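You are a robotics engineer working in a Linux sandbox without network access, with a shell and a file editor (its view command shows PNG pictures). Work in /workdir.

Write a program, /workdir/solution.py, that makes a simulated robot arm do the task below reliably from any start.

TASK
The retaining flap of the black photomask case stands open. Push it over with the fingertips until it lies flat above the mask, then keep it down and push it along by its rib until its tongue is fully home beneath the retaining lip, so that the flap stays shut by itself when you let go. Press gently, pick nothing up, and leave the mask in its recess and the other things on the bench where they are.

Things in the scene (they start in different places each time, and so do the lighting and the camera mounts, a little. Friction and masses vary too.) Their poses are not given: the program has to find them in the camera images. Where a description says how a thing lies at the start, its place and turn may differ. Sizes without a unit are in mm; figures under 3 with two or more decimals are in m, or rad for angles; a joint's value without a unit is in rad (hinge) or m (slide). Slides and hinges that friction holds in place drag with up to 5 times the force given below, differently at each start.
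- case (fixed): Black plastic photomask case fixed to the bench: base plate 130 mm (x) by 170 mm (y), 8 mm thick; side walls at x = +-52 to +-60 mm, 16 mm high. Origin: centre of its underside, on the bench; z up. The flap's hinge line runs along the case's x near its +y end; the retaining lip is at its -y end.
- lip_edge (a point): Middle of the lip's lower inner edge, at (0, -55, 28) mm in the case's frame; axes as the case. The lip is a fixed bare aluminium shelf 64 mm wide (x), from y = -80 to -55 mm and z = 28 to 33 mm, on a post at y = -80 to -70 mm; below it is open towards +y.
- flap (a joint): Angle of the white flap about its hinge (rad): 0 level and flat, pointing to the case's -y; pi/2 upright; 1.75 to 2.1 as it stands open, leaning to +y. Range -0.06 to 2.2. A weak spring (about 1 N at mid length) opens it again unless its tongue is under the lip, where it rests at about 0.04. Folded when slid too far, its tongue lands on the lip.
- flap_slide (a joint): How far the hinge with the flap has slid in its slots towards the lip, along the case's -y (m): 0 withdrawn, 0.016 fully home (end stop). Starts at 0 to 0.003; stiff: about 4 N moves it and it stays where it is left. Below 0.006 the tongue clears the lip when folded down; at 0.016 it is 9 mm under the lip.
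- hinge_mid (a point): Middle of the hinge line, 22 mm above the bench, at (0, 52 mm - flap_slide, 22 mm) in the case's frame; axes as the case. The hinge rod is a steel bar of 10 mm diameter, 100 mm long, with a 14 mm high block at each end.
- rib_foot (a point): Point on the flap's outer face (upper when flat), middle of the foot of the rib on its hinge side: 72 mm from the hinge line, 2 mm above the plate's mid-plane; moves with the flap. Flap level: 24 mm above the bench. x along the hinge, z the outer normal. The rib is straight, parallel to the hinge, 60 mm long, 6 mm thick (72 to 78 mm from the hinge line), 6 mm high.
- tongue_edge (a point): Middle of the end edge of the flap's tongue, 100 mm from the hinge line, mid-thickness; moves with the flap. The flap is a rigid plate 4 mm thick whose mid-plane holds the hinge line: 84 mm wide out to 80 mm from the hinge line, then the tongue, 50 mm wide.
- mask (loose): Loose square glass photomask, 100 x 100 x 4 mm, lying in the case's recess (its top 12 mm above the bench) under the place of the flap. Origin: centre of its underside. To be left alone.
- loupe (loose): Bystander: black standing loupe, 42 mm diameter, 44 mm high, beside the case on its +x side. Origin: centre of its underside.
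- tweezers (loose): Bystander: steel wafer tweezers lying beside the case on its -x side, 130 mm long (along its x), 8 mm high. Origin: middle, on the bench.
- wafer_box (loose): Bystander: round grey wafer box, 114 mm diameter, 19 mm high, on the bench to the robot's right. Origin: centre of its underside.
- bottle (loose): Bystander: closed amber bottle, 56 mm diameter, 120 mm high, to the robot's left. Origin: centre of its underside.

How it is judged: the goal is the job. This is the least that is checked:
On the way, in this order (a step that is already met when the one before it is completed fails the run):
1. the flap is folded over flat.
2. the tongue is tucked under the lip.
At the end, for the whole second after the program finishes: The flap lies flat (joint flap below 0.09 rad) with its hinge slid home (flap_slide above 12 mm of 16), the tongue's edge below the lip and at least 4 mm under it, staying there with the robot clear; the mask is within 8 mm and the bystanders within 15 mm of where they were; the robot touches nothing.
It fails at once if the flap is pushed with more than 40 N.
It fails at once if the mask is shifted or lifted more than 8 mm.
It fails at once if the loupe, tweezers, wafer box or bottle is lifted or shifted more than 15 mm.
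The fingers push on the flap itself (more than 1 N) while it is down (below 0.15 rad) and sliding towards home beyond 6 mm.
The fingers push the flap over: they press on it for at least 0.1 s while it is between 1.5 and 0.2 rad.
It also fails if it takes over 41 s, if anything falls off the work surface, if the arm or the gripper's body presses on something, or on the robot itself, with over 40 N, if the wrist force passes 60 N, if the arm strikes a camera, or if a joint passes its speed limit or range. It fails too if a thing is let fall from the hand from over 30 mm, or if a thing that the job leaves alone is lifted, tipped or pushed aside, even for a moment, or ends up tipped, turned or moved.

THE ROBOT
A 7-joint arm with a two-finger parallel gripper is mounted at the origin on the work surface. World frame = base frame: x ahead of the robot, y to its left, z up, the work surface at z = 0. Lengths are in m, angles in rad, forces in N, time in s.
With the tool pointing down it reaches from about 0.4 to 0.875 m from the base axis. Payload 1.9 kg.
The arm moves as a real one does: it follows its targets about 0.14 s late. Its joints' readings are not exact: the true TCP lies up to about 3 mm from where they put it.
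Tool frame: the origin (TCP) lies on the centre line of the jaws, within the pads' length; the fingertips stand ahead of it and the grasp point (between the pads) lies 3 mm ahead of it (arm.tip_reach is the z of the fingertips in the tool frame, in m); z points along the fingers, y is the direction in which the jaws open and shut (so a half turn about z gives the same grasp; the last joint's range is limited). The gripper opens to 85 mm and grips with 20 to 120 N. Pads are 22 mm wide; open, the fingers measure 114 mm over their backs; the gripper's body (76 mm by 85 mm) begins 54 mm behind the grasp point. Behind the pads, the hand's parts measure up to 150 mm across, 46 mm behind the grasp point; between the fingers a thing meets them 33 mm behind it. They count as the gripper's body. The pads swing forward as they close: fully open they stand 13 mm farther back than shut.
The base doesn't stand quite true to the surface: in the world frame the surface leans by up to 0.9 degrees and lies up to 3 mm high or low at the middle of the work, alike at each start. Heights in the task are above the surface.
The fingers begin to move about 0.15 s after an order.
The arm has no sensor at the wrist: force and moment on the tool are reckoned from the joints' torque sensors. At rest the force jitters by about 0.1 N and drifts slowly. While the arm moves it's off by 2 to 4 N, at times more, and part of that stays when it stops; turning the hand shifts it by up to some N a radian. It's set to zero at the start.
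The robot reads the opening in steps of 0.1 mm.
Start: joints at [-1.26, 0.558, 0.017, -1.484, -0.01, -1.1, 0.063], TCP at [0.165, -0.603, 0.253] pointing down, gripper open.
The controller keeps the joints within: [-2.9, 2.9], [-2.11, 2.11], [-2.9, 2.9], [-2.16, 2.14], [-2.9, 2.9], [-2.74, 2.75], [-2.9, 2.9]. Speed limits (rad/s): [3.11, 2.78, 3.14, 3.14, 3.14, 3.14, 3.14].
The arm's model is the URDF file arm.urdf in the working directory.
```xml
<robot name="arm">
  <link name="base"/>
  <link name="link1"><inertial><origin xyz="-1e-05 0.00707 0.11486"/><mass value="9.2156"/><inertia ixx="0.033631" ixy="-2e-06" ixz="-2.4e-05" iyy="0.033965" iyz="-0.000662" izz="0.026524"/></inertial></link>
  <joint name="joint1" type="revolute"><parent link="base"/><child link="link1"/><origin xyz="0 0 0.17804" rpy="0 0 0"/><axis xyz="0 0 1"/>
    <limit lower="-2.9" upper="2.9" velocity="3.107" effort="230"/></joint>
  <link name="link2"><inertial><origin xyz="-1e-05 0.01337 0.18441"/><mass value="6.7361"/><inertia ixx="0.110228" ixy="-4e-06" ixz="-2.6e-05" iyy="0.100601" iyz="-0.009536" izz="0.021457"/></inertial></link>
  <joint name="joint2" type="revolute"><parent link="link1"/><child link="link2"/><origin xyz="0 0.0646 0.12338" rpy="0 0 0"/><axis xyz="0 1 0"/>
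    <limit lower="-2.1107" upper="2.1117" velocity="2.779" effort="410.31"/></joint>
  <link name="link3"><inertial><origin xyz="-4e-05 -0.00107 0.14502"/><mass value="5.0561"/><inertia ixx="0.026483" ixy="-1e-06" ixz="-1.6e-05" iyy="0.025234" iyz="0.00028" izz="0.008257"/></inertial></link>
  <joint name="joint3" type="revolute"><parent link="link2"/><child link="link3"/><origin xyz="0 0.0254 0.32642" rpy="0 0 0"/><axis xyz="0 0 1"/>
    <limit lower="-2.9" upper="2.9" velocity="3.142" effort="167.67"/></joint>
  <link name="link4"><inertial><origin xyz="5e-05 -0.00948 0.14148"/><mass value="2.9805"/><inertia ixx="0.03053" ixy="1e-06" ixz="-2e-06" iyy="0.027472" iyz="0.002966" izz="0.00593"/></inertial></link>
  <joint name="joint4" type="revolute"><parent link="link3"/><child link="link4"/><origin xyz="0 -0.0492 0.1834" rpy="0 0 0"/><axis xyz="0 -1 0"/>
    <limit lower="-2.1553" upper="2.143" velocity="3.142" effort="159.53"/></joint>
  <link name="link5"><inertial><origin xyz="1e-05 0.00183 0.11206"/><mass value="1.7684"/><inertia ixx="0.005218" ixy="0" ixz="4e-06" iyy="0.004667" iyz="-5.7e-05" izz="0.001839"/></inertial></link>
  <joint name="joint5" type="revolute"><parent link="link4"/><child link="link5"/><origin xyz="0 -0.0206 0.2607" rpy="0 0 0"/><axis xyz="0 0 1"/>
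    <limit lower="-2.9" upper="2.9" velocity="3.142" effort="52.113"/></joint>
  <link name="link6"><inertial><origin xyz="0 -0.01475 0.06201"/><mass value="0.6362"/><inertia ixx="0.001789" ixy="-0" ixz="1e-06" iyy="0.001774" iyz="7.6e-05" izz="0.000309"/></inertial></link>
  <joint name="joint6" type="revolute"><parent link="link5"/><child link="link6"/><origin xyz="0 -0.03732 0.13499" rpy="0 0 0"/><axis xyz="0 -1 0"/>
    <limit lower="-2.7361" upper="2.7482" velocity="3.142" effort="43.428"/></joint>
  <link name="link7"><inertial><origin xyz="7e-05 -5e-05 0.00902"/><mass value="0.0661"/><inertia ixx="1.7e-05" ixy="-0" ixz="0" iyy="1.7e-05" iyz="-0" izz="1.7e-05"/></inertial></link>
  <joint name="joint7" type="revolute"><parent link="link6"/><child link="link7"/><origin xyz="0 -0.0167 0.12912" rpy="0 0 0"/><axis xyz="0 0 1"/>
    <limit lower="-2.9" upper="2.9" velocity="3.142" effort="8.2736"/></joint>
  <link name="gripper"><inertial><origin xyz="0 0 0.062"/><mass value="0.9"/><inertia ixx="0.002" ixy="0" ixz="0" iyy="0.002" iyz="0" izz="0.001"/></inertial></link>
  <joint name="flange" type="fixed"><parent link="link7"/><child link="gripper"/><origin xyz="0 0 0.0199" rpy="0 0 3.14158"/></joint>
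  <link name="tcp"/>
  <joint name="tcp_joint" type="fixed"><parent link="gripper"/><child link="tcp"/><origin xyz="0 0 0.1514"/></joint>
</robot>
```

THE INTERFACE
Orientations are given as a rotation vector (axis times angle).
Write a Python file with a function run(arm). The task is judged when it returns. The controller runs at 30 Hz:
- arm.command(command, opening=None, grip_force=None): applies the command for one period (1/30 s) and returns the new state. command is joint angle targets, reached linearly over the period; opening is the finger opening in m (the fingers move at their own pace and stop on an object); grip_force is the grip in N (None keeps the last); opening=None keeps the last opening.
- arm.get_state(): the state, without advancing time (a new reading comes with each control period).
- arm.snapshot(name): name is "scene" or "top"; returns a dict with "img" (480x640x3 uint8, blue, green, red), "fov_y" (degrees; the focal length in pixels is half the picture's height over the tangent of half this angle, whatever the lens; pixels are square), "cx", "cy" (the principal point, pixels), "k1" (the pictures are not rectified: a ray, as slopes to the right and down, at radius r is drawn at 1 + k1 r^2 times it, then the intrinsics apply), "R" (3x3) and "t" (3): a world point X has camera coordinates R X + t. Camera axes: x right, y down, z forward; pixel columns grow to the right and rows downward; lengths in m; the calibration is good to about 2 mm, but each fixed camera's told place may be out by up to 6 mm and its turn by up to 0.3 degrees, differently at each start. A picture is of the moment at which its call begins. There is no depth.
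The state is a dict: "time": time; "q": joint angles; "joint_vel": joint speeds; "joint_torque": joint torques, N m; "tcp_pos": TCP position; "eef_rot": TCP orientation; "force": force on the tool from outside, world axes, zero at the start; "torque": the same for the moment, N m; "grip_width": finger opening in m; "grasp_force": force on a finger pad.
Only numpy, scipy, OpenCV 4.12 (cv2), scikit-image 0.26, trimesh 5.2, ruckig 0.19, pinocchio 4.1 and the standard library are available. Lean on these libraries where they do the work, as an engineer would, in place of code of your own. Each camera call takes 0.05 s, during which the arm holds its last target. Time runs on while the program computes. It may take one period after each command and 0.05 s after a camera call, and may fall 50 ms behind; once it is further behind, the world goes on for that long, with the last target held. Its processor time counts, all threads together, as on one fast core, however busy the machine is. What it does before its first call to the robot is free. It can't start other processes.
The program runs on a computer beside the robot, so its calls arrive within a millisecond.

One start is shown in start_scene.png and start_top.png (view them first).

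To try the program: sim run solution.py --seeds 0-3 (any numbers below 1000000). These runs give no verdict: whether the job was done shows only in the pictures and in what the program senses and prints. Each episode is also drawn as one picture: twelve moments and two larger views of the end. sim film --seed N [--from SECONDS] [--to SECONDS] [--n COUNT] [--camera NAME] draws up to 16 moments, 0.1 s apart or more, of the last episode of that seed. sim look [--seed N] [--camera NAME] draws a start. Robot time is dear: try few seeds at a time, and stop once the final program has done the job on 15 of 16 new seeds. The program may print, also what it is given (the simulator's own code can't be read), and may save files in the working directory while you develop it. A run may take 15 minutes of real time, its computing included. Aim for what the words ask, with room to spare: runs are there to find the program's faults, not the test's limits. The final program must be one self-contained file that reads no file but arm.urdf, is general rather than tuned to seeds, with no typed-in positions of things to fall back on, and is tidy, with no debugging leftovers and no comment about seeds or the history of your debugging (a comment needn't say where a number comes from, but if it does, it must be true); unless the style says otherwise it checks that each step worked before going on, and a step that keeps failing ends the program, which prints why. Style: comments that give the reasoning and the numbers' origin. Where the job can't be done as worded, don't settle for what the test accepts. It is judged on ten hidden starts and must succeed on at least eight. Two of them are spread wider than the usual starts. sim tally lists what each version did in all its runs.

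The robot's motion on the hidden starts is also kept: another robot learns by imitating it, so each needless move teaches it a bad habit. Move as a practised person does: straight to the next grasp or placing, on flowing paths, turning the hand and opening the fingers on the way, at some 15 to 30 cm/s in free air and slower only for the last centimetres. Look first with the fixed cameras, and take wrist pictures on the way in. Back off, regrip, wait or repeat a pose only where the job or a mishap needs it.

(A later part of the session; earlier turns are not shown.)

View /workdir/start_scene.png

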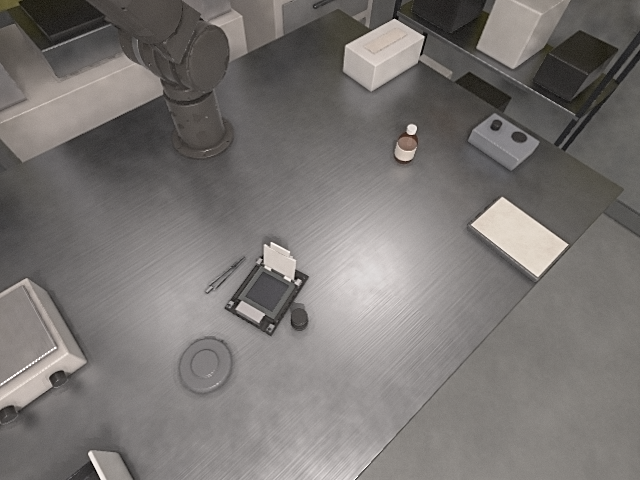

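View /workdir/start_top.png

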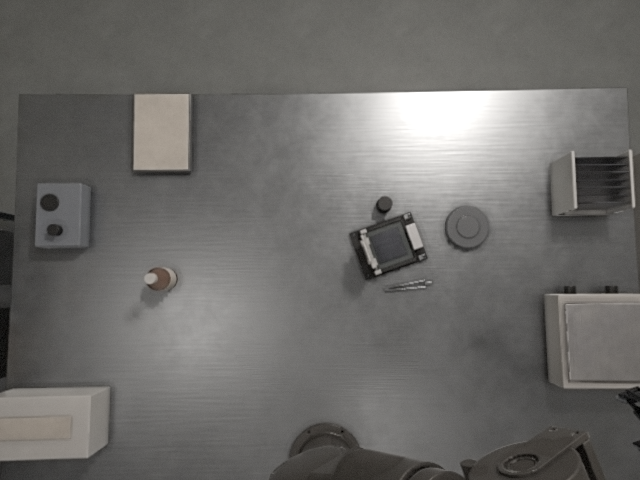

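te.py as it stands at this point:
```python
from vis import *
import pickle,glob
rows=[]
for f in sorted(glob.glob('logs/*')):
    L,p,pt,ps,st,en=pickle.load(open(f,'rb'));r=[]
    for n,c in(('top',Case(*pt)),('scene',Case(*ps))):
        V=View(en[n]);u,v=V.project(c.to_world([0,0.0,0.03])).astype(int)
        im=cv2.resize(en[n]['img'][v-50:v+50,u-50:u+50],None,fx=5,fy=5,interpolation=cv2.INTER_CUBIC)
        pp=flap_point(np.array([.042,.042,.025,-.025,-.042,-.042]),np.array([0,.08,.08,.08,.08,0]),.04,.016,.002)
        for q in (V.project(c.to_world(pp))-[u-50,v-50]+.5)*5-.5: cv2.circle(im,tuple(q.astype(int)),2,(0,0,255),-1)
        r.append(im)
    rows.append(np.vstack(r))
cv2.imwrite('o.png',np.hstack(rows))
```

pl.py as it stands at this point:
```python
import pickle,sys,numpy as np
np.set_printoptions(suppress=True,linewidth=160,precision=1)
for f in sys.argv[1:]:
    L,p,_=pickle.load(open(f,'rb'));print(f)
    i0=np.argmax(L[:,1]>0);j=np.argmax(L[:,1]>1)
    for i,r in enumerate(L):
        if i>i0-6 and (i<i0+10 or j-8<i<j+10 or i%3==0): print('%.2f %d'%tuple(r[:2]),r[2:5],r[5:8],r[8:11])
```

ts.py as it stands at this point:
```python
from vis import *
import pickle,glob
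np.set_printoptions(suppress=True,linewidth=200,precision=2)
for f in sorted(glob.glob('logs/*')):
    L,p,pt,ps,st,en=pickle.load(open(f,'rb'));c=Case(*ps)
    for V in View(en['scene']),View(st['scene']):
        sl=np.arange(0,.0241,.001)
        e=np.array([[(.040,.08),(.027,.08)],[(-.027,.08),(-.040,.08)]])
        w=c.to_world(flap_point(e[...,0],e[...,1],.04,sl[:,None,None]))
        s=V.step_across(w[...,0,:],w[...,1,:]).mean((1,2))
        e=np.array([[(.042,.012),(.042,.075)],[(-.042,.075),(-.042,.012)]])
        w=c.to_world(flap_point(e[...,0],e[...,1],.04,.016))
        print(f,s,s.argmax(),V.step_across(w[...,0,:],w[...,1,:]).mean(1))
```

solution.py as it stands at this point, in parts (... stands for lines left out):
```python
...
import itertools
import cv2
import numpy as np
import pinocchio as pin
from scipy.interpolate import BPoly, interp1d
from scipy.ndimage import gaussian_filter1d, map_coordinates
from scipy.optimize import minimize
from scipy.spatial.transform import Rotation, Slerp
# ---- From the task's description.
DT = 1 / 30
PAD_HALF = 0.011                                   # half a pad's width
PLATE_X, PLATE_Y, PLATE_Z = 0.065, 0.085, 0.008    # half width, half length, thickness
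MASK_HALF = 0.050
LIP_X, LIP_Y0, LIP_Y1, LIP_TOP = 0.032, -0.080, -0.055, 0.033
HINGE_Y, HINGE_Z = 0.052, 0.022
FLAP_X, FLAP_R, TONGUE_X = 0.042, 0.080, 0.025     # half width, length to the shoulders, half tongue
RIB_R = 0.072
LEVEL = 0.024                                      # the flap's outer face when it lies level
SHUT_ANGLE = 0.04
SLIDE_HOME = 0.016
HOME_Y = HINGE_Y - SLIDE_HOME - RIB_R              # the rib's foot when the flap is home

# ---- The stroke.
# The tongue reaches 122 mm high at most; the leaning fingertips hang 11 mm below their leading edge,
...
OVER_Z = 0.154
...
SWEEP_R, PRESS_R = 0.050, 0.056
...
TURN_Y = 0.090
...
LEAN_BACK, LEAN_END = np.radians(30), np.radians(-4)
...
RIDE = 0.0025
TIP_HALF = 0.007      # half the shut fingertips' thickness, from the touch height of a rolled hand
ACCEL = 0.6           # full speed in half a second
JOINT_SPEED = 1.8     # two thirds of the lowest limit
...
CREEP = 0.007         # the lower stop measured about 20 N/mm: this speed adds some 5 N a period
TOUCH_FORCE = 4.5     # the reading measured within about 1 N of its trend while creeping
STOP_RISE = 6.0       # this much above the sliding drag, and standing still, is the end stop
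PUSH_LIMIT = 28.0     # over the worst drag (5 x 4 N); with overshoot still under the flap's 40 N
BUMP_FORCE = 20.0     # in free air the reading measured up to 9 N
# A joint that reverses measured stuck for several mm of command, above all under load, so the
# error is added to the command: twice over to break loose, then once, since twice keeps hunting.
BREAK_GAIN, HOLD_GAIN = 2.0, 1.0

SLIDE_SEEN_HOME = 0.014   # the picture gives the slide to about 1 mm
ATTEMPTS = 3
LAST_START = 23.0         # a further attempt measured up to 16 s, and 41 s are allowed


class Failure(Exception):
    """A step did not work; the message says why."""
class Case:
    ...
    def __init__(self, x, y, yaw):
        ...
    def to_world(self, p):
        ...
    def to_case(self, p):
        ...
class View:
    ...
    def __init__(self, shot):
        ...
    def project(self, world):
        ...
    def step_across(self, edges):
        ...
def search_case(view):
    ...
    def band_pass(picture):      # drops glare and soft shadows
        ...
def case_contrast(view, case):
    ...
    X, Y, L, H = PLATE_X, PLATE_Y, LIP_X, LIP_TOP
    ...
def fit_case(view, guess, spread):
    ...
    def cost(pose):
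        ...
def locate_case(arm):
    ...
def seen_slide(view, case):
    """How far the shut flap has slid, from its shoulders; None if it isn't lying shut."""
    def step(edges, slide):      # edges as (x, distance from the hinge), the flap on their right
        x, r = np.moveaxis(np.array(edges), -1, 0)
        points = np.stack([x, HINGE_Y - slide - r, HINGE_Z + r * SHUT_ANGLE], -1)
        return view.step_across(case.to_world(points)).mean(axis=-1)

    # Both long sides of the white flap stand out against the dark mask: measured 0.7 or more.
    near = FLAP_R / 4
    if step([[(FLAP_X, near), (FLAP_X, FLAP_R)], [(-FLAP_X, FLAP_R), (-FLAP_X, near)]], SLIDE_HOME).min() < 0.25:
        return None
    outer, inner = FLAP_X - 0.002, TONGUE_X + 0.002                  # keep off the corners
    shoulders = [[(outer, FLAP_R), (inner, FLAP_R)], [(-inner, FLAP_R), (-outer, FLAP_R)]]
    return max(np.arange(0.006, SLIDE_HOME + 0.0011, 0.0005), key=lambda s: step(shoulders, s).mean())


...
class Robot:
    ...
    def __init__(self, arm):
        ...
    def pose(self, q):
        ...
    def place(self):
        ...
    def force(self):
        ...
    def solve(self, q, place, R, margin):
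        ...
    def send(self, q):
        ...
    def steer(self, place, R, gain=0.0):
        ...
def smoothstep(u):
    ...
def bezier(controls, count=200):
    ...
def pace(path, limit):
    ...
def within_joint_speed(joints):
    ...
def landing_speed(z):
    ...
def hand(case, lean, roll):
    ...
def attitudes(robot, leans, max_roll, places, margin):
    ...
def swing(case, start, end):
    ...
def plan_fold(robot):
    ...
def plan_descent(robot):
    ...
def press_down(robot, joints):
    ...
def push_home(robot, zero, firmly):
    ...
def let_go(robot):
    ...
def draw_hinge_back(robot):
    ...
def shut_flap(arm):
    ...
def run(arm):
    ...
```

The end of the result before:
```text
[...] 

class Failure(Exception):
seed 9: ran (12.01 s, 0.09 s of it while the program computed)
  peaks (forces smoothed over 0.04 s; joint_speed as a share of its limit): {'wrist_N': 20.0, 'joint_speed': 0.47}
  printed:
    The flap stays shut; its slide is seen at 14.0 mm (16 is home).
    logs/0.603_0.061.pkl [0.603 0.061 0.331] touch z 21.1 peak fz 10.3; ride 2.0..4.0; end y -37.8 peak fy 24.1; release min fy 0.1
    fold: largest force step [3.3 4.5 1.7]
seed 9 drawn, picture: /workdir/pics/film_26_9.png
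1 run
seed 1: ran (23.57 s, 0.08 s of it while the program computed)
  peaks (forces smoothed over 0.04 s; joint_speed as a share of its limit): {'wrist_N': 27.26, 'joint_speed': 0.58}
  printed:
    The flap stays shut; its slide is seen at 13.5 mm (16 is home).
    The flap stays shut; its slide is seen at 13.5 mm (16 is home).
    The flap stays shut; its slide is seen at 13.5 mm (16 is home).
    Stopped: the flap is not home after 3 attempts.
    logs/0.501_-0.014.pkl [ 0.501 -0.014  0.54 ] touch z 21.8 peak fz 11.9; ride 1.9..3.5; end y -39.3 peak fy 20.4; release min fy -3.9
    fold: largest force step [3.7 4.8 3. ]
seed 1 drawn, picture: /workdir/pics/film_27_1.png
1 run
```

```bash
cd /workdir; cat > te.py <<'E'
from solution import *
import pickle,glob,sys
np.set_printoptions(suppress=True,linewidth=200,precision=2)
class A:
    def snapshot(s,n): return s.d[n]
a=A();rows=[]
for f in sys.argv[1:]:
    L,p,sh=pickle.load(open(f,'rb'));a.d=dict(top=sh[0],scene=sh[1]);c=locate_case(a)[1];r=[]
    for x,sl in((sh[1],0),(sh[-1],.016)):
        V=View(x);u,v=V.project(c.to_world([0,0.0,0.02])).astype(int)
        im=cv2.resize(x['img'][v-42:v+42,u-42:u+42],None,fx=8,fy=8,interpolation=cv2.INTER_CUBIC)
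        pp=[(X,.052-sl-R,.022+.04*R) for X in(-.042,-.025,.025,.042) for R in(0,.08)]+[(X,Y,.033) for X in(-.032,.032) for Y in(-.055,-.08)]+[(X,Y,0) for X in(-.065,.065) for Y in(-.085,.085)]
        for q in (V.project(c.to_world(pp))-[u-42,v-42]+.5)*8-.5: cv2.circle(im,tuple(q.astype(int)),2,(0,0,255),-1)
        r.append(im)
    rows.append(np.vstack(r))
cv2.imwrite('o.png',np.hstack(rows))
E
python3 te.py logs/0.501* logs/0.603* logs/0.595*; python3 pl.py logs/0.603* | head -60
```

View /workdir/o.png

```text
logs/0.603_0.061.pkl
7.19 0 [-0.  -4.  20.9] [ 0.6 -3.4 21.9] [-1.8 -2.5 -0.1]
7.22 0 [-0.  -4.  20.7] [ 0.6 -3.4 21.7] [-2.2 -2.1 -0.6]
7.26 0 [-0.  -4.  20.4] [ 0.6 -3.4 21.4] [-2.4 -1.4  0.1]
7.29 0 [-0.  -4.  20.2] [ 0.6 -3.4 21.3] [-2.4 -1.3  3.8]
7.33 0 [-0. -4. 20.] [ 0.6 -3.4 21.1] [-2.9 -1.6  7.3]
7.36 1 [ 0.6 -3.5 28.6] [ 0.6 -3.4 21.1] [-3.5 -2.2 10. ]
7.39 1 [ 0.6 -3.8 28.8] [ 0.6 -3.4 21. ] [-3.5 -2.1 10.3]
7.42 1 [ 0.6 -4.2 28.9] [ 0.6 -3.4 21. ] [-3.5 -2.   9.5]
7.46 1 [ 0.6 -4.7 28. ] [ 0.5 -3.4 21.4] [-0.3 -2.2  1.8]
7.49 1 [ 0.8 -5.4 26.7] [ 0.2 -3.3 21.9] [-0.9 -0.9 -1.9]
7.53 1 [ 1.  -6.2 25.4] [ 0.1 -3.4 22.5] [-0.6  0.3 -0.8]
7.56 1 [ 1.2 -7.1 24.8] [ 0.2 -3.7 23. ] [-0.6  0.4 -1.1]
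7.59 1 [ 1.1 -8.  24.3] [ 0.5 -4.2 23.2] [-0.7  0.2 -1.1]
7.62 1 [ 0.8 -9.  24. ] [ 0.8 -4.9 23.5] [-1.2  0.8 -1.5]
7.66 1 [ 0.4 -9.9 23.8] [ 1.2 -5.7 23.7] [-1.1  0.7 -1.9]
7.72 1 [ -0.  -11.8  23.5] [ 1.3 -7.6 23.9] [ 0.4  1.9 -0.5]
7.83 1 [  0.4 -14.6  23.4] [  0.6 -10.7  23.9] [-0.4  1.3 -2.3]
7.92 1 [  1.  -17.4  23.2] [  0.5 -13.9  24.4] [-0.5  1.1 -2.1]
8.03 1 [  0.1 -20.2  22.2] [  1.4 -17.2  25.2] [-1.5  0.2 -2.4]
8.12 1 [ -0.  -23.   22.7] [  1.  -19.5  24.1] [-1.2  0.7 -1.3]
8.22 1 [  0.7 -25.7  24. ] [  0.3 -21.9  23.2] [-1.4  3.2 -1. ]
8.32 1 [  1.  -28.2  23.8] [  0.4 -24.6  23.7] [-3.6 10.4 -3.6]
8.43 1 [  0.8 -30.4  23.6] [  0.5 -24.7  23.6] [-4.6 13.6 -3.4]
8.53 1 [  0.8 -32.4  24.1] [  0.4 -26.   23.1] [-3.9 13.3 -3.5]
8.62 1 [  0.8 -34.2  24.1] [  0.4 -27.9  23.3] [-2.8 15.2 -2.1]
8.72 1 [  0.8 -35.7  23.8] [  0.5 -29.7  23.5] [-1.7 14.6 -2.1]
8.82 1 [  0.8 -37.1  23.8] [  0.5 -31.2  23.4] [-1.5 14.2 -1.7]
8.93 1 [  0.8 -38.5  24. ] [  0.4 -32.6  23.3] [-0.7 13.3 -2.5]
9.03 1 [  0.8 -39.9  24. ] [  0.4 -33.9  23.4] [-1.1 13.9 -3.4]
9.12 1 [  0.8 -41.3  23.9] [  0.5 -35.2  23.4] [-2.2 12.9 -2.1]
9.22 1 [  0.8 -42.7  23.9] [  0.5 -36.6  23.4] [-1.9 12.5  0.1]
9.26 1 [  0.8 -43.2  23.9] [  0.5 -37.   23.4] [-1.8 13.  -0.7]
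9.29 1 [  0.8 -43.7  23.9] [  0.5 -37.4  23.3] [-2.  13.2 -1.3]
9.32 1 [  0.8 -44.1  23.9] [  0.4 -37.8  23.3] [-1.6 18.2 -2.1]
9.36 1 [  0.8 -44.6  24. ] [  0.4 -37.8  23.3] [-1.4 19.7 -2.2]
9.39 1 [  0.9 -45.1  24. ] [  0.4 -37.8  23.2] [-1.7 18.9 -2.2]
9.43 1 [  0.8 -45.5  24.1] [  0.4 -37.8  23.2] [-1.7 20.3 -2.3]
9.46 2 [  0.4 -37.6  23.4] [  0.4 -37.9  23.1] [-1.6 22.1 -2. ]
9.49 2 [  0.5 -37.   24.1] [  0.4 -37.8  23. ] [-1.6 20.5 -2.4]
9.53 2 [  0.5 -36.2  25.6] [  0.4 -37.9  23.1] [-1.8 20.  -2.4]
9.56 2 [  0.4 -34.7  27.9] [  0.5 -37.7  23.1] [-2.  14.8 -2.4]
9.59 2 [  0.4 -33.2  31.2] [  0.6 -37.5  23.1] [-3.1  6.6 -1.5]
9.62 2 [  0.3 -31.6  35.1] [  0.7 -37.4  23.2] [-3.9  2.5 -2. ]
9.66 2 [  0.2 -30.   39.2] [  1.3 -37.1  24. ] [-1.5 -0.6 -1.3]
9.69 2 [ -0.2 -28.7  42.7] [  1.7 -36.6  25.6] [-2.1 -1.4 -2.2]
9.72 2 [ -0.2 -27.8  45.5] [  1.8 -35.9  28.4] [-1.3  0.4 -3.6]
9.76 2 [  0.  -27.1  48.1] [  2.1 -35.   32.2] [-2.   0.2 -2.8]
9.82 2 [  0.4 -25.1  55.5] [  3.4 -33.3  41. ] [-0.5  1.  -1.3]
9.93 2 [  0.4 -18.9  76.2] [  3.5 -30.6  54. ] [-0.3  0.1 -5.1]
10.03 2 [  0.4 -12.2  99.8] [  0.6 -25.3  70.1] [-1.7  0.5 -5.9]
10.12 2 [  0.4  -6.3 121.4] [ -2.7 -18.4  91.1] [-0.  -0.7 -1.9]
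10.22 2 [  0.4  -2.  137.7] [ -5.6 -11.1 112.3] [-1.3  0.5 -2.4]
10.32 2 [  0.4   0.7 148.2] [ -4.9  -6.4 131. ] [ 0.5 -1.  -3.3]
10.43 2 [  0.4   1.9 153.1] [ -3.2  -2.5 144.1] [-0.4  0.4 -2.1]
10.53 2 [  0.4   2.2 154. ] [ -1.6   0.1 150.9] [-0.6  0.1 -3.4]
10.62 2 [  0.4   2.2 154. ] [ -1.    1.3 152.7] [-1.2 -0.5 -3. ]
```

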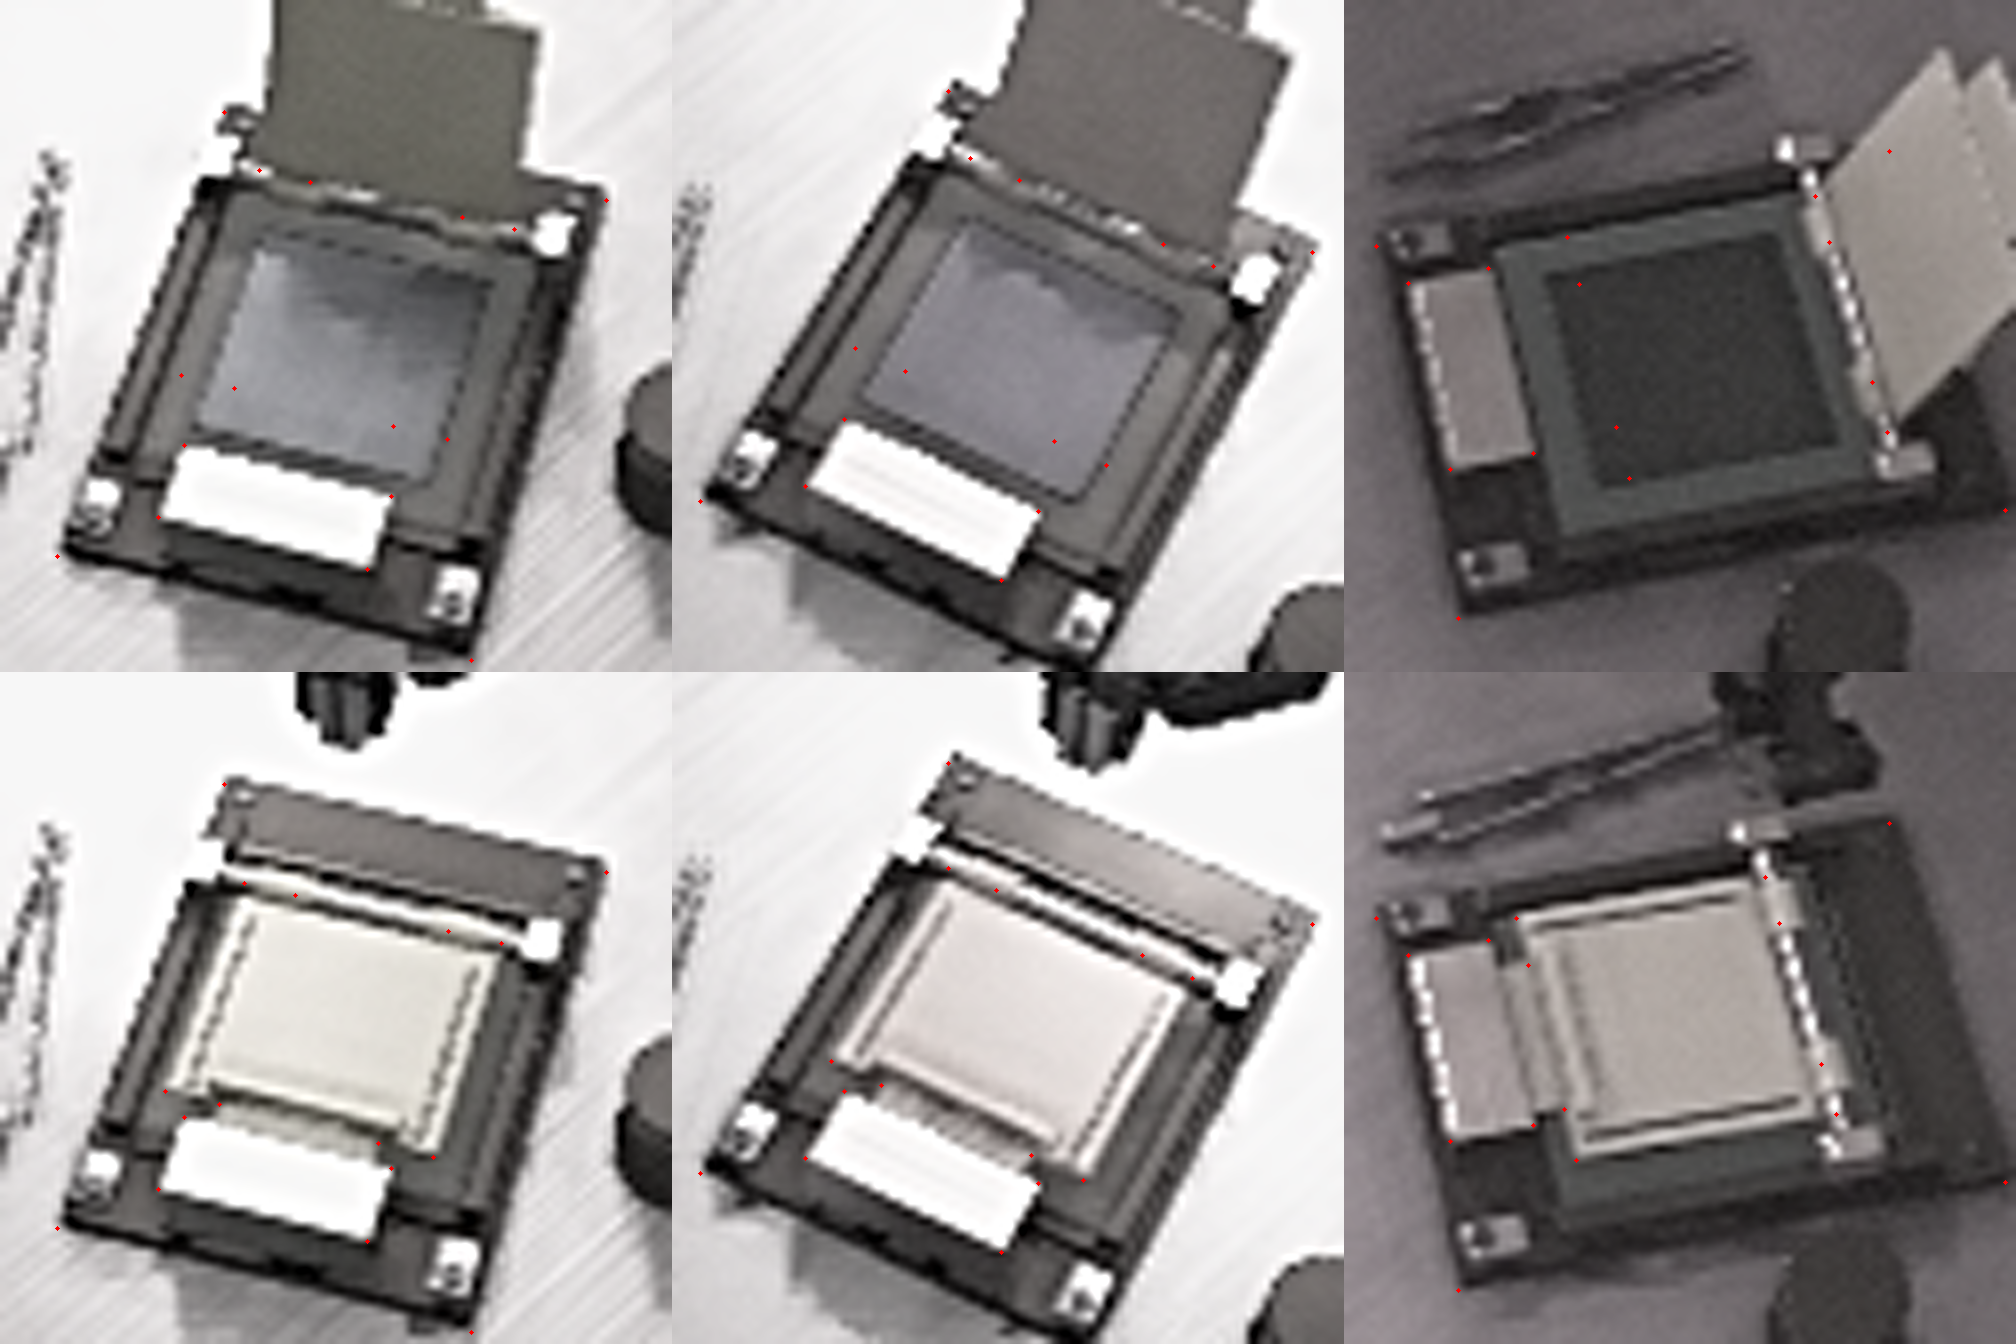

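```bash
cd /workdir; cat > ts.py <<'E'
from solution import *
import pickle,glob
np.set_printoptions(suppress=True,linewidth=200,precision=2)
class A:
    def snapshot(s,n): return s.d[n]
a=A();D=[]
for f in sorted(glob.glob('logs/*')):
    L,p,sh=pickle.load(open(f,'rb'));a.d=dict(top=sh[0],scene=sh[1]);D.append((f,View(sh[-1]),locate_case(a)[1]))
L,p,pt,ps,st,en=pickle.load(open(glob.glob('logs0/0.442*')[0],'rb'));D.append(('short',View(en['scene']),Case(*ps)))
for f,V,c in D:
    o=[]
    for i,u,z in((.027,.040,0),(.033,.041,0),(.033,.041,.001),(.033,.041,.002)):
        sl=np.arange(.006,.0191,.0005)
        s=[V.step_across(c.to_world([[(u,-.028-k,.0252+z),(i,-.028-k,.0252+z)],[(-i,-.028-k,.0252+z),(-u,-.028-k,.0252+z)]])).mean() for k in sl]
        o.append((round(sl[np.argmax(s)]*1e3,1).item(),round(float(max(s)),2)))
    print(f,o)
E
python3 ts.py
```

```text
logs/0.442_-0.135.pkl [(19.0, 0.71), (18.5, 0.76), (18.5, 0.78), (18.0, 0.81)]
logs/0.448_-0.023.pkl [(16.0, 0.49), (15.5, 0.6), (16.0, 0.59), (16.5, 0.59)]
logs/0.501_-0.014.pkl [(13.5, 0.51), (14.0, 0.6), (15.0, 0.6), (15.5, 0.59)]
logs/0.595_0.027.pkl [(16.5, 0.53), (16.5, 0.51), (17.0, 0.52), (17.0, 0.52)]
logs/0.603_0.061.pkl [(14.0, 0.57), (14.0, 0.66), (15.0, 0.66), (15.5, 0.66)]
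short [(13.0, 0.51), (13.0, 0.57), (13.0, 0.59), (13.0, 0.61)]
```

```bash
cd /workdir; python3 - <<'E'
s=open('solution.py').read()
def rep(a,b):
    global s
    assert s.count(a)==1,a
    s=s.replace(a,b)
rep("HINGE_Z + r * SHUT_ANGLE","LEVEL + r * SHUT_ANGLE")
rep("    outer, inner = FLAP_X - 0.002, TONGUE_X + 0.002                  # keep off the corners\n",
    "    outer, inner = FLAP_X - 0.001, RIB_X + 0.003                     # clear of the rib's shaded face\n")
rep("FLAP_X, FLAP_R, TONGUE_X = 0.042, 0.080, 0.025     # half width, length to the shoulders, half tongue\nRIB_R = 0.072\n",
    "FLAP_X, FLAP_R = 0.042, 0.080                      # half width, length to the shoulders\nRIB_X, RIB_R = 0.030, 0.072                        # half length, distance from the hinge\n")
rep("SLIDE_SEEN_HOME = 0.014   # the picture gives the slide to about 1 mm","SLIDE_SEEN_HOME = 0.0135  # in the picture a flap that is home measured 15.5 to 18 mm")
rep("SLIDE_HOME + 0.0011, 0.0005","SLIDE_HOME + 0.0021, 0.0005")
rep("against the dark mask: measured 0.7 or more.","against the dark mask only when it lies flat.")
open('solution.py','w').write(s)
E
python3 - <<'E'
import os,sys;os.chdir('/workdir');sys.path.insert(0,'.')
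from solution import *
import pickle,glob
class A:
    def snapshot(s,n): return s.d[n]
a=A()
for s in range(12):
    a.d=pickle.load(open(f'd/{s}.pkl','rb'))[0];print(seen_slide(View(a.d['scene']),locate_case(a)[1]),end=' ')
for f in glob.glob('logs/*'):
    L,p,sh=pickle.load(open(f,'rb'));a.d=dict(top=sh[0],scene=sh[1]);print(f,[seen_slide(View(x),locate_case(a)[1]) for x in sh[2:]])
E
sim run solution.py --seeds 100-107
```

```text
None None None None None None None None None None None None logs/0.442_-0.135.pkl [np.float64(0.01800000000000001)]
logs/0.448_-0.023.pkl [np.float64(0.016500000000000008)]
logs/0.501_-0.014.pkl [np.float64(0.015500000000000009), np.float64(0.015000000000000008), np.float64(0.015500000000000009)]
logs/0.595_0.027.pkl [None, np.float64(0.017000000000000008)]
logs/0.603_0.061.pkl [np.float64(0.015500000000000009)]
seed 100: ran (11.03 s, 0.08 s of it while the program computed)
  peaks (forces smoothed over 0.04 s; joint_speed as a share of its limit): {'wrist_N': 12.03, 'joint_speed': 0.37}
  printed:
    The flap stays shut; its slide is seen at 16.5 mm (16 is home).
seed 101: ran (11.87 s, 0.09 s of it while the program computed)
  peaks (forces smoothed over 0.04 s; joint_speed as a share of its limit): {'wrist_N': 14.06, 'joint_speed': 0.39}
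  printed:
    The flap stays shut; its slide is seen at 17.0 mm (16 is home).
seed 102: ran (11.6 s, 0.08 s of it while the program computed)
  peaks (forces smoothed over 0.04 s; joint_speed as a share of its limit): {'wrist_N': 18.32, 'joint_speed': 0.37}
  printed:
    The flap stays shut; its slide is seen at 17.0 mm (16 is home).
seed 103: ran (10.98 s)
  peaks (forces smoothed over 0.04 s; joint_speed as a share of its limit): {'wrist_N': 17.81, 'joint_speed': 0.58}
  printed:
    The flap stays shut; its slide is seen at 15.5 mm (16 is home).
seed 104: ran (11.91 s, 0.09 s of it while the program computed)
  peaks (forces smoothed over 0.04 s; joint_speed as a share of its limit): {'wrist_N': 19.03, 'joint_speed': 0.4}
  printed:
    The flap stays shut; its slide is seen at 17.5 mm (16 is home).
seed 105: ran (12.32 s, 0.1 s of it while the program computed)
  peaks (forces smoothed over 0.04 s; joint_speed as a share of its limit): {'wrist_N': 21.21, 'joint_speed': 0.38}
  printed:
    The flap stays shut; its slide is seen at 16.5 mm (16 is home).
seed 106: ran (11.5 s, 0.08 s of it while the program computed)
  peaks (forces smoothed over 0.04 s; joint_speed as a share of its limit): {'wrist_N': 21.5, 'joint_speed': 0.39}
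  printed:
    The flap stays shut; its slide is seen at 15.5 mm (16 is home).
seed 107: ran (10.98 s, 0.1 s of it while the program computed)
  peaks (forces smoothed over 0.04 s; joint_speed as a share of its limit): {'wrist_N': 28.63, 'joint_speed': 0.57}
  printed:
    The flap stays shut; its slide is seen at 16.0 mm (16 is home).
seed 100 drawn, picture: /workdir/pics/film_35_100.png
seed 101 drawn, picture: /workdir/pics/film_35_101.png
seed 102 drawn, picture: /workdir/pics/film_35_102.png
seed 103 drawn, picture: /workdir/pics/film_35_103.png
seed 104 drawn, picture: /workdir/pics/film_35_104.png
seed 105 drawn, picture: /workdir/pics/film_35_105.png
seed 106 drawn, picture: /workdir/pics/film_35_106.png
seed 107 drawn, picture: /workdir/pics/film_35_107.png
8 run
```

```bash
cd /workdir; sed -i 's/measured 15.5 to 18 mm/measured 15 to 18 mm/' solution.py; sim run solution.py --seeds 108-115 | grep -v drawn; sim tally; python3 - <<'E'
import cv2,glob,numpy as np
L=[]
for s in range(100,116):
    im=cv2.imread(glob.glob(f'/workdir/pics/film_*_{s}.png')[0])[675:,600:]
    c=cv2.resize(im[140:350,190:400],None,fx=2.2,fy=2.2,interpolation=cv2.INTER_CUBIC);cv2.putText(c,str(s),(5,25),0,.8,(0,255,255),2);L.append(c)
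cv2.imwrite('/workdir/o.png',np.vstack([np.hstack(L[i:i+4]) for i in range(0,16,4)]))
E
```

View /workdir/o.png

```text
seed 108: ran (11.77 s, 0.08 s of it while the program computed)
  peaks (forces smoothed over 0.04 s; joint_speed as a share of its limit): {'wrist_N': 18.39, 'joint_speed': 0.28}
  printed:
    The flap stays shut; its slide is seen at 16.5 mm (16 is home).
seed 109: ran (11.99 s, 0.07 s of it while the program computed)
  peaks (forces smoothed over 0.04 s; joint_speed as a share of its limit): {'wrist_N': 17.52, 'joint_speed': 0.34}
  printed:
    The flap stays shut; its slide is seen at 17.0 mm (16 is home).
seed 110: ran (11.96 s, 0.07 s of it while the program computed)
  peaks (forces smoothed over 0.04 s; joint_speed as a share of its limit): {'wrist_N': 19.64, 'joint_speed': 0.31}
  printed:
    The flap stays shut; its slide is seen at 17.0 mm (16 is home).
seed 111: ran (10.77 s, 0.08 s of it while the program computed)
  peaks (forces smoothed over 0.04 s; joint_speed as a share of its limit): {'wrist_N': 17.97, 'joint_speed': 0.5}
  printed:
    The flap stays shut; its slide is seen at 17.0 mm (16 is home).
seed 112: ran (11.82 s, 0.1 s of it while the program computed)
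  peaks (forces smoothed over 0.04 s; joint_speed as a share of its limit): {'wrist_N': 18.96, 'joint_speed': 0.43}
  printed:
    The flap stays shut; its slide is seen at 16.5 mm (16 is home).
seed 113: ran (11.26 s, 0.11 s of it while the program computed)
  peaks (forces smoothed over 0.04 s; joint_speed as a share of its limit): {'wrist_N': 19.54, 'joint_speed': 0.53}
  printed:
    The flap stays shut; its slide is seen at 16.5 mm (16 is home).
seed 114: ran (10.47 s, 0.16 s of it while the program computed)
  peaks (forces smoothed over 0.04 s; joint_speed as a share of its limit): {'wrist_N': 21.95, 'joint_speed': 0.58}
  printed:
    The flap stays shut; its slide is seen at 16.0 mm (16 is home).
seed 115: ran (10.89 s, 0.07 s of it while the program computed)
  peaks (forces smoothed over 0.04 s; joint_speed as a share of its limit): {'wrist_N': 23.55, 'joint_speed': 0.58}
  printed:
    The flap stays shut; its slide is seen at 16.5 mm (16 is home).
8 run
version 1, grab.py: 12 runs, on seeds 0-11; peak wrist force 0 N, highest fall 0 mm, largest shift of a thing to be left alone 0 mm
version 2, tmp.py: 3 runs, on seeds 2-4; peak wrist force 36 N, highest fall 0 mm, largest shift of a thing to be left alone 0 mm
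version 3, idn.py: 1 runs, on seeds 0; peak wrist force 1 N, highest fall 0 mm, largest shift of a thing to be left alone 0 mm
version 4, dev.py: 3 runs, on seeds 2-4; peak wrist force 23 N, highest fall 0 mm, largest shift of a thing to be left alone 0 mm
version 5, f1.py: 1 runs, on seeds 4; peak wrist force 65 N, highest fall 0 mm, largest shift of a thing to be left alone 0 mm
version 6, f2.py: 1 runs, on seeds 4; peak wrist force 28 N, highest fall 0 mm, largest shift of a thing to be left alone 0 mm
version 7, f1.py: 1 runs, on seeds 4; peak wrist force 30 N, highest fall 0 mm, largest shift of a thing to be left alone 0 mm
version 8, f1.py: 1 runs, on seeds 4; peak wrist force 32 N, highest fall 0 mm, largest shift of a thing to be left alone 0 mm
version 9, f3.py: 2 runs, on seeds 2,5; peak wrist force 20 N, highest fall 0 mm, largest shift of a thing to be left alone 0 mm
version 10, dev.py: 2 runs, on seeds 1,9; peak wrist force 27 N, highest fall 0 mm, largest shift of a thing to be left alone 0 mm
version 11, solution.py: 8 runs, on seeds 100-107; peak wrist force 29 N, highest fall 0 mm, largest shift of a thing to be left alone 0 mm
version 12, solution.py as it stands: 8 runs, on seeds 108-115; peak wrist force 24 N, highest fall 0 mm, largest shift of a thing to be left alone 0 mm
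```

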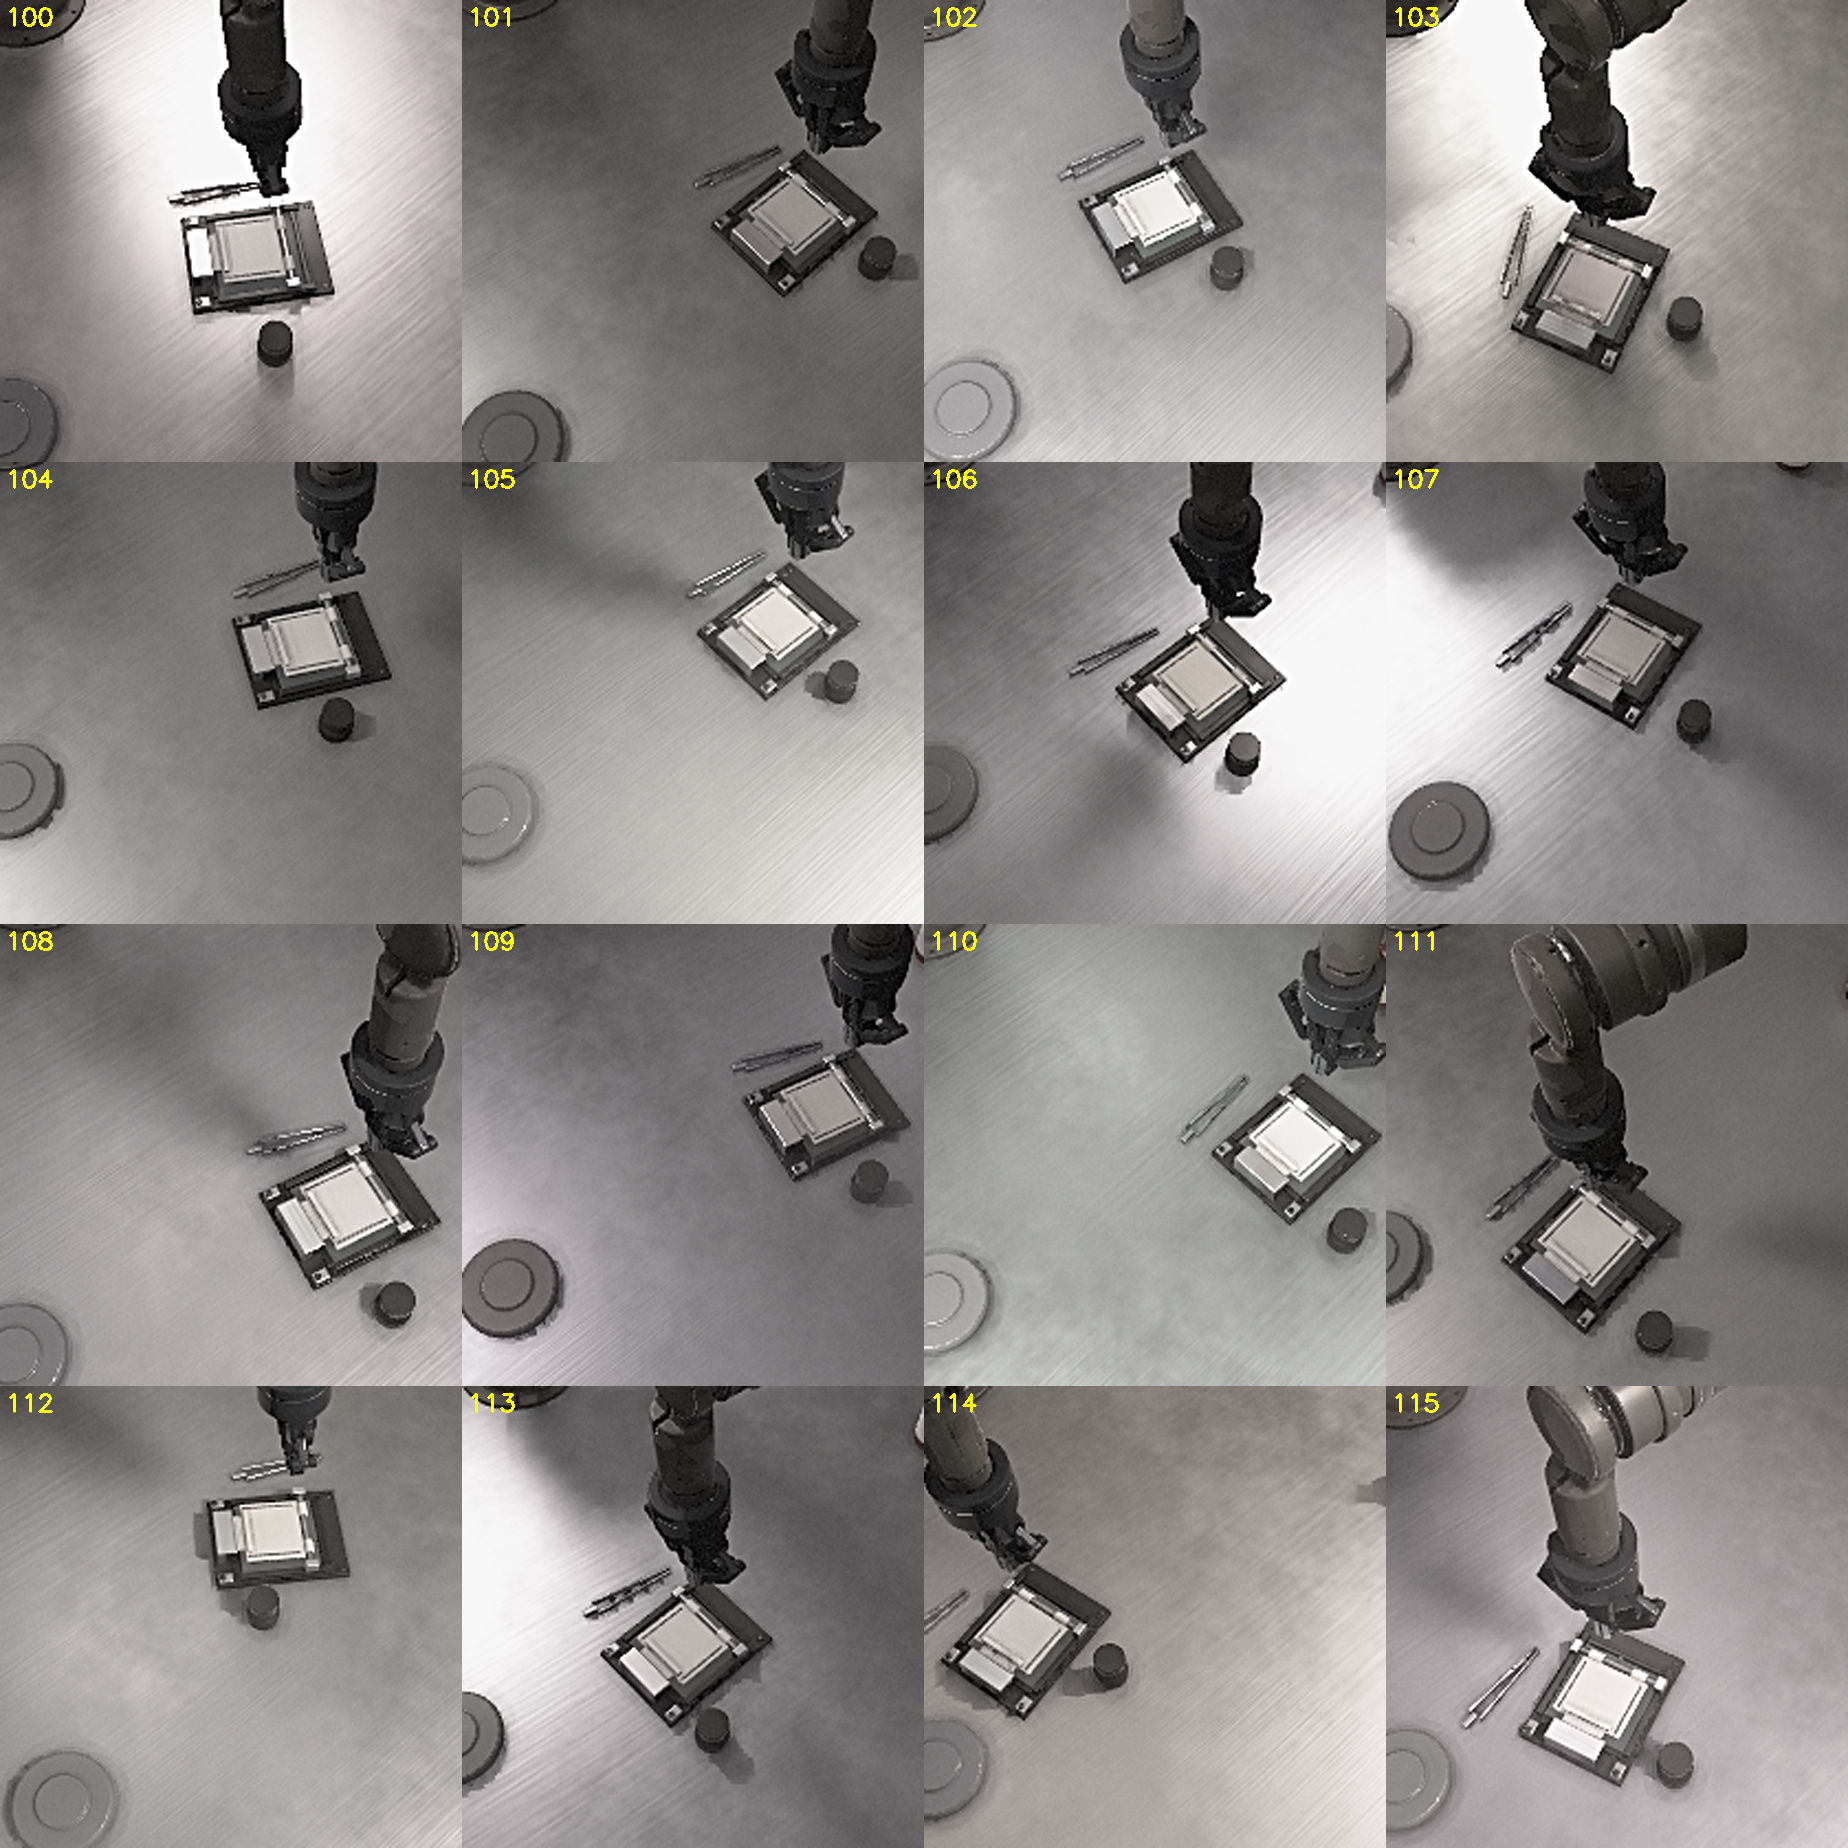

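```bash
cd /workdir; rm -rf data d logs logs0 __pycache__ *.pkl all_*.png z_*.png o.png grab.py v.py v2.py vis.py tv.py mot.py tmp.py tr.py tr2.py pl.py te.py ts.py idn.py dev.py dev_tail.py f1.py f2.py f3.py; ls; sim tally | tail -1
```

```text
arm.urdf
pics
solution.py
start_scene.png
start_top.png
version 12, solution.py as it stands: 8 runs, on seeds 108-115; peak wrist force 24 N, highest fall 0 mm, largest shift of a thing to be left alone 0 mm
```

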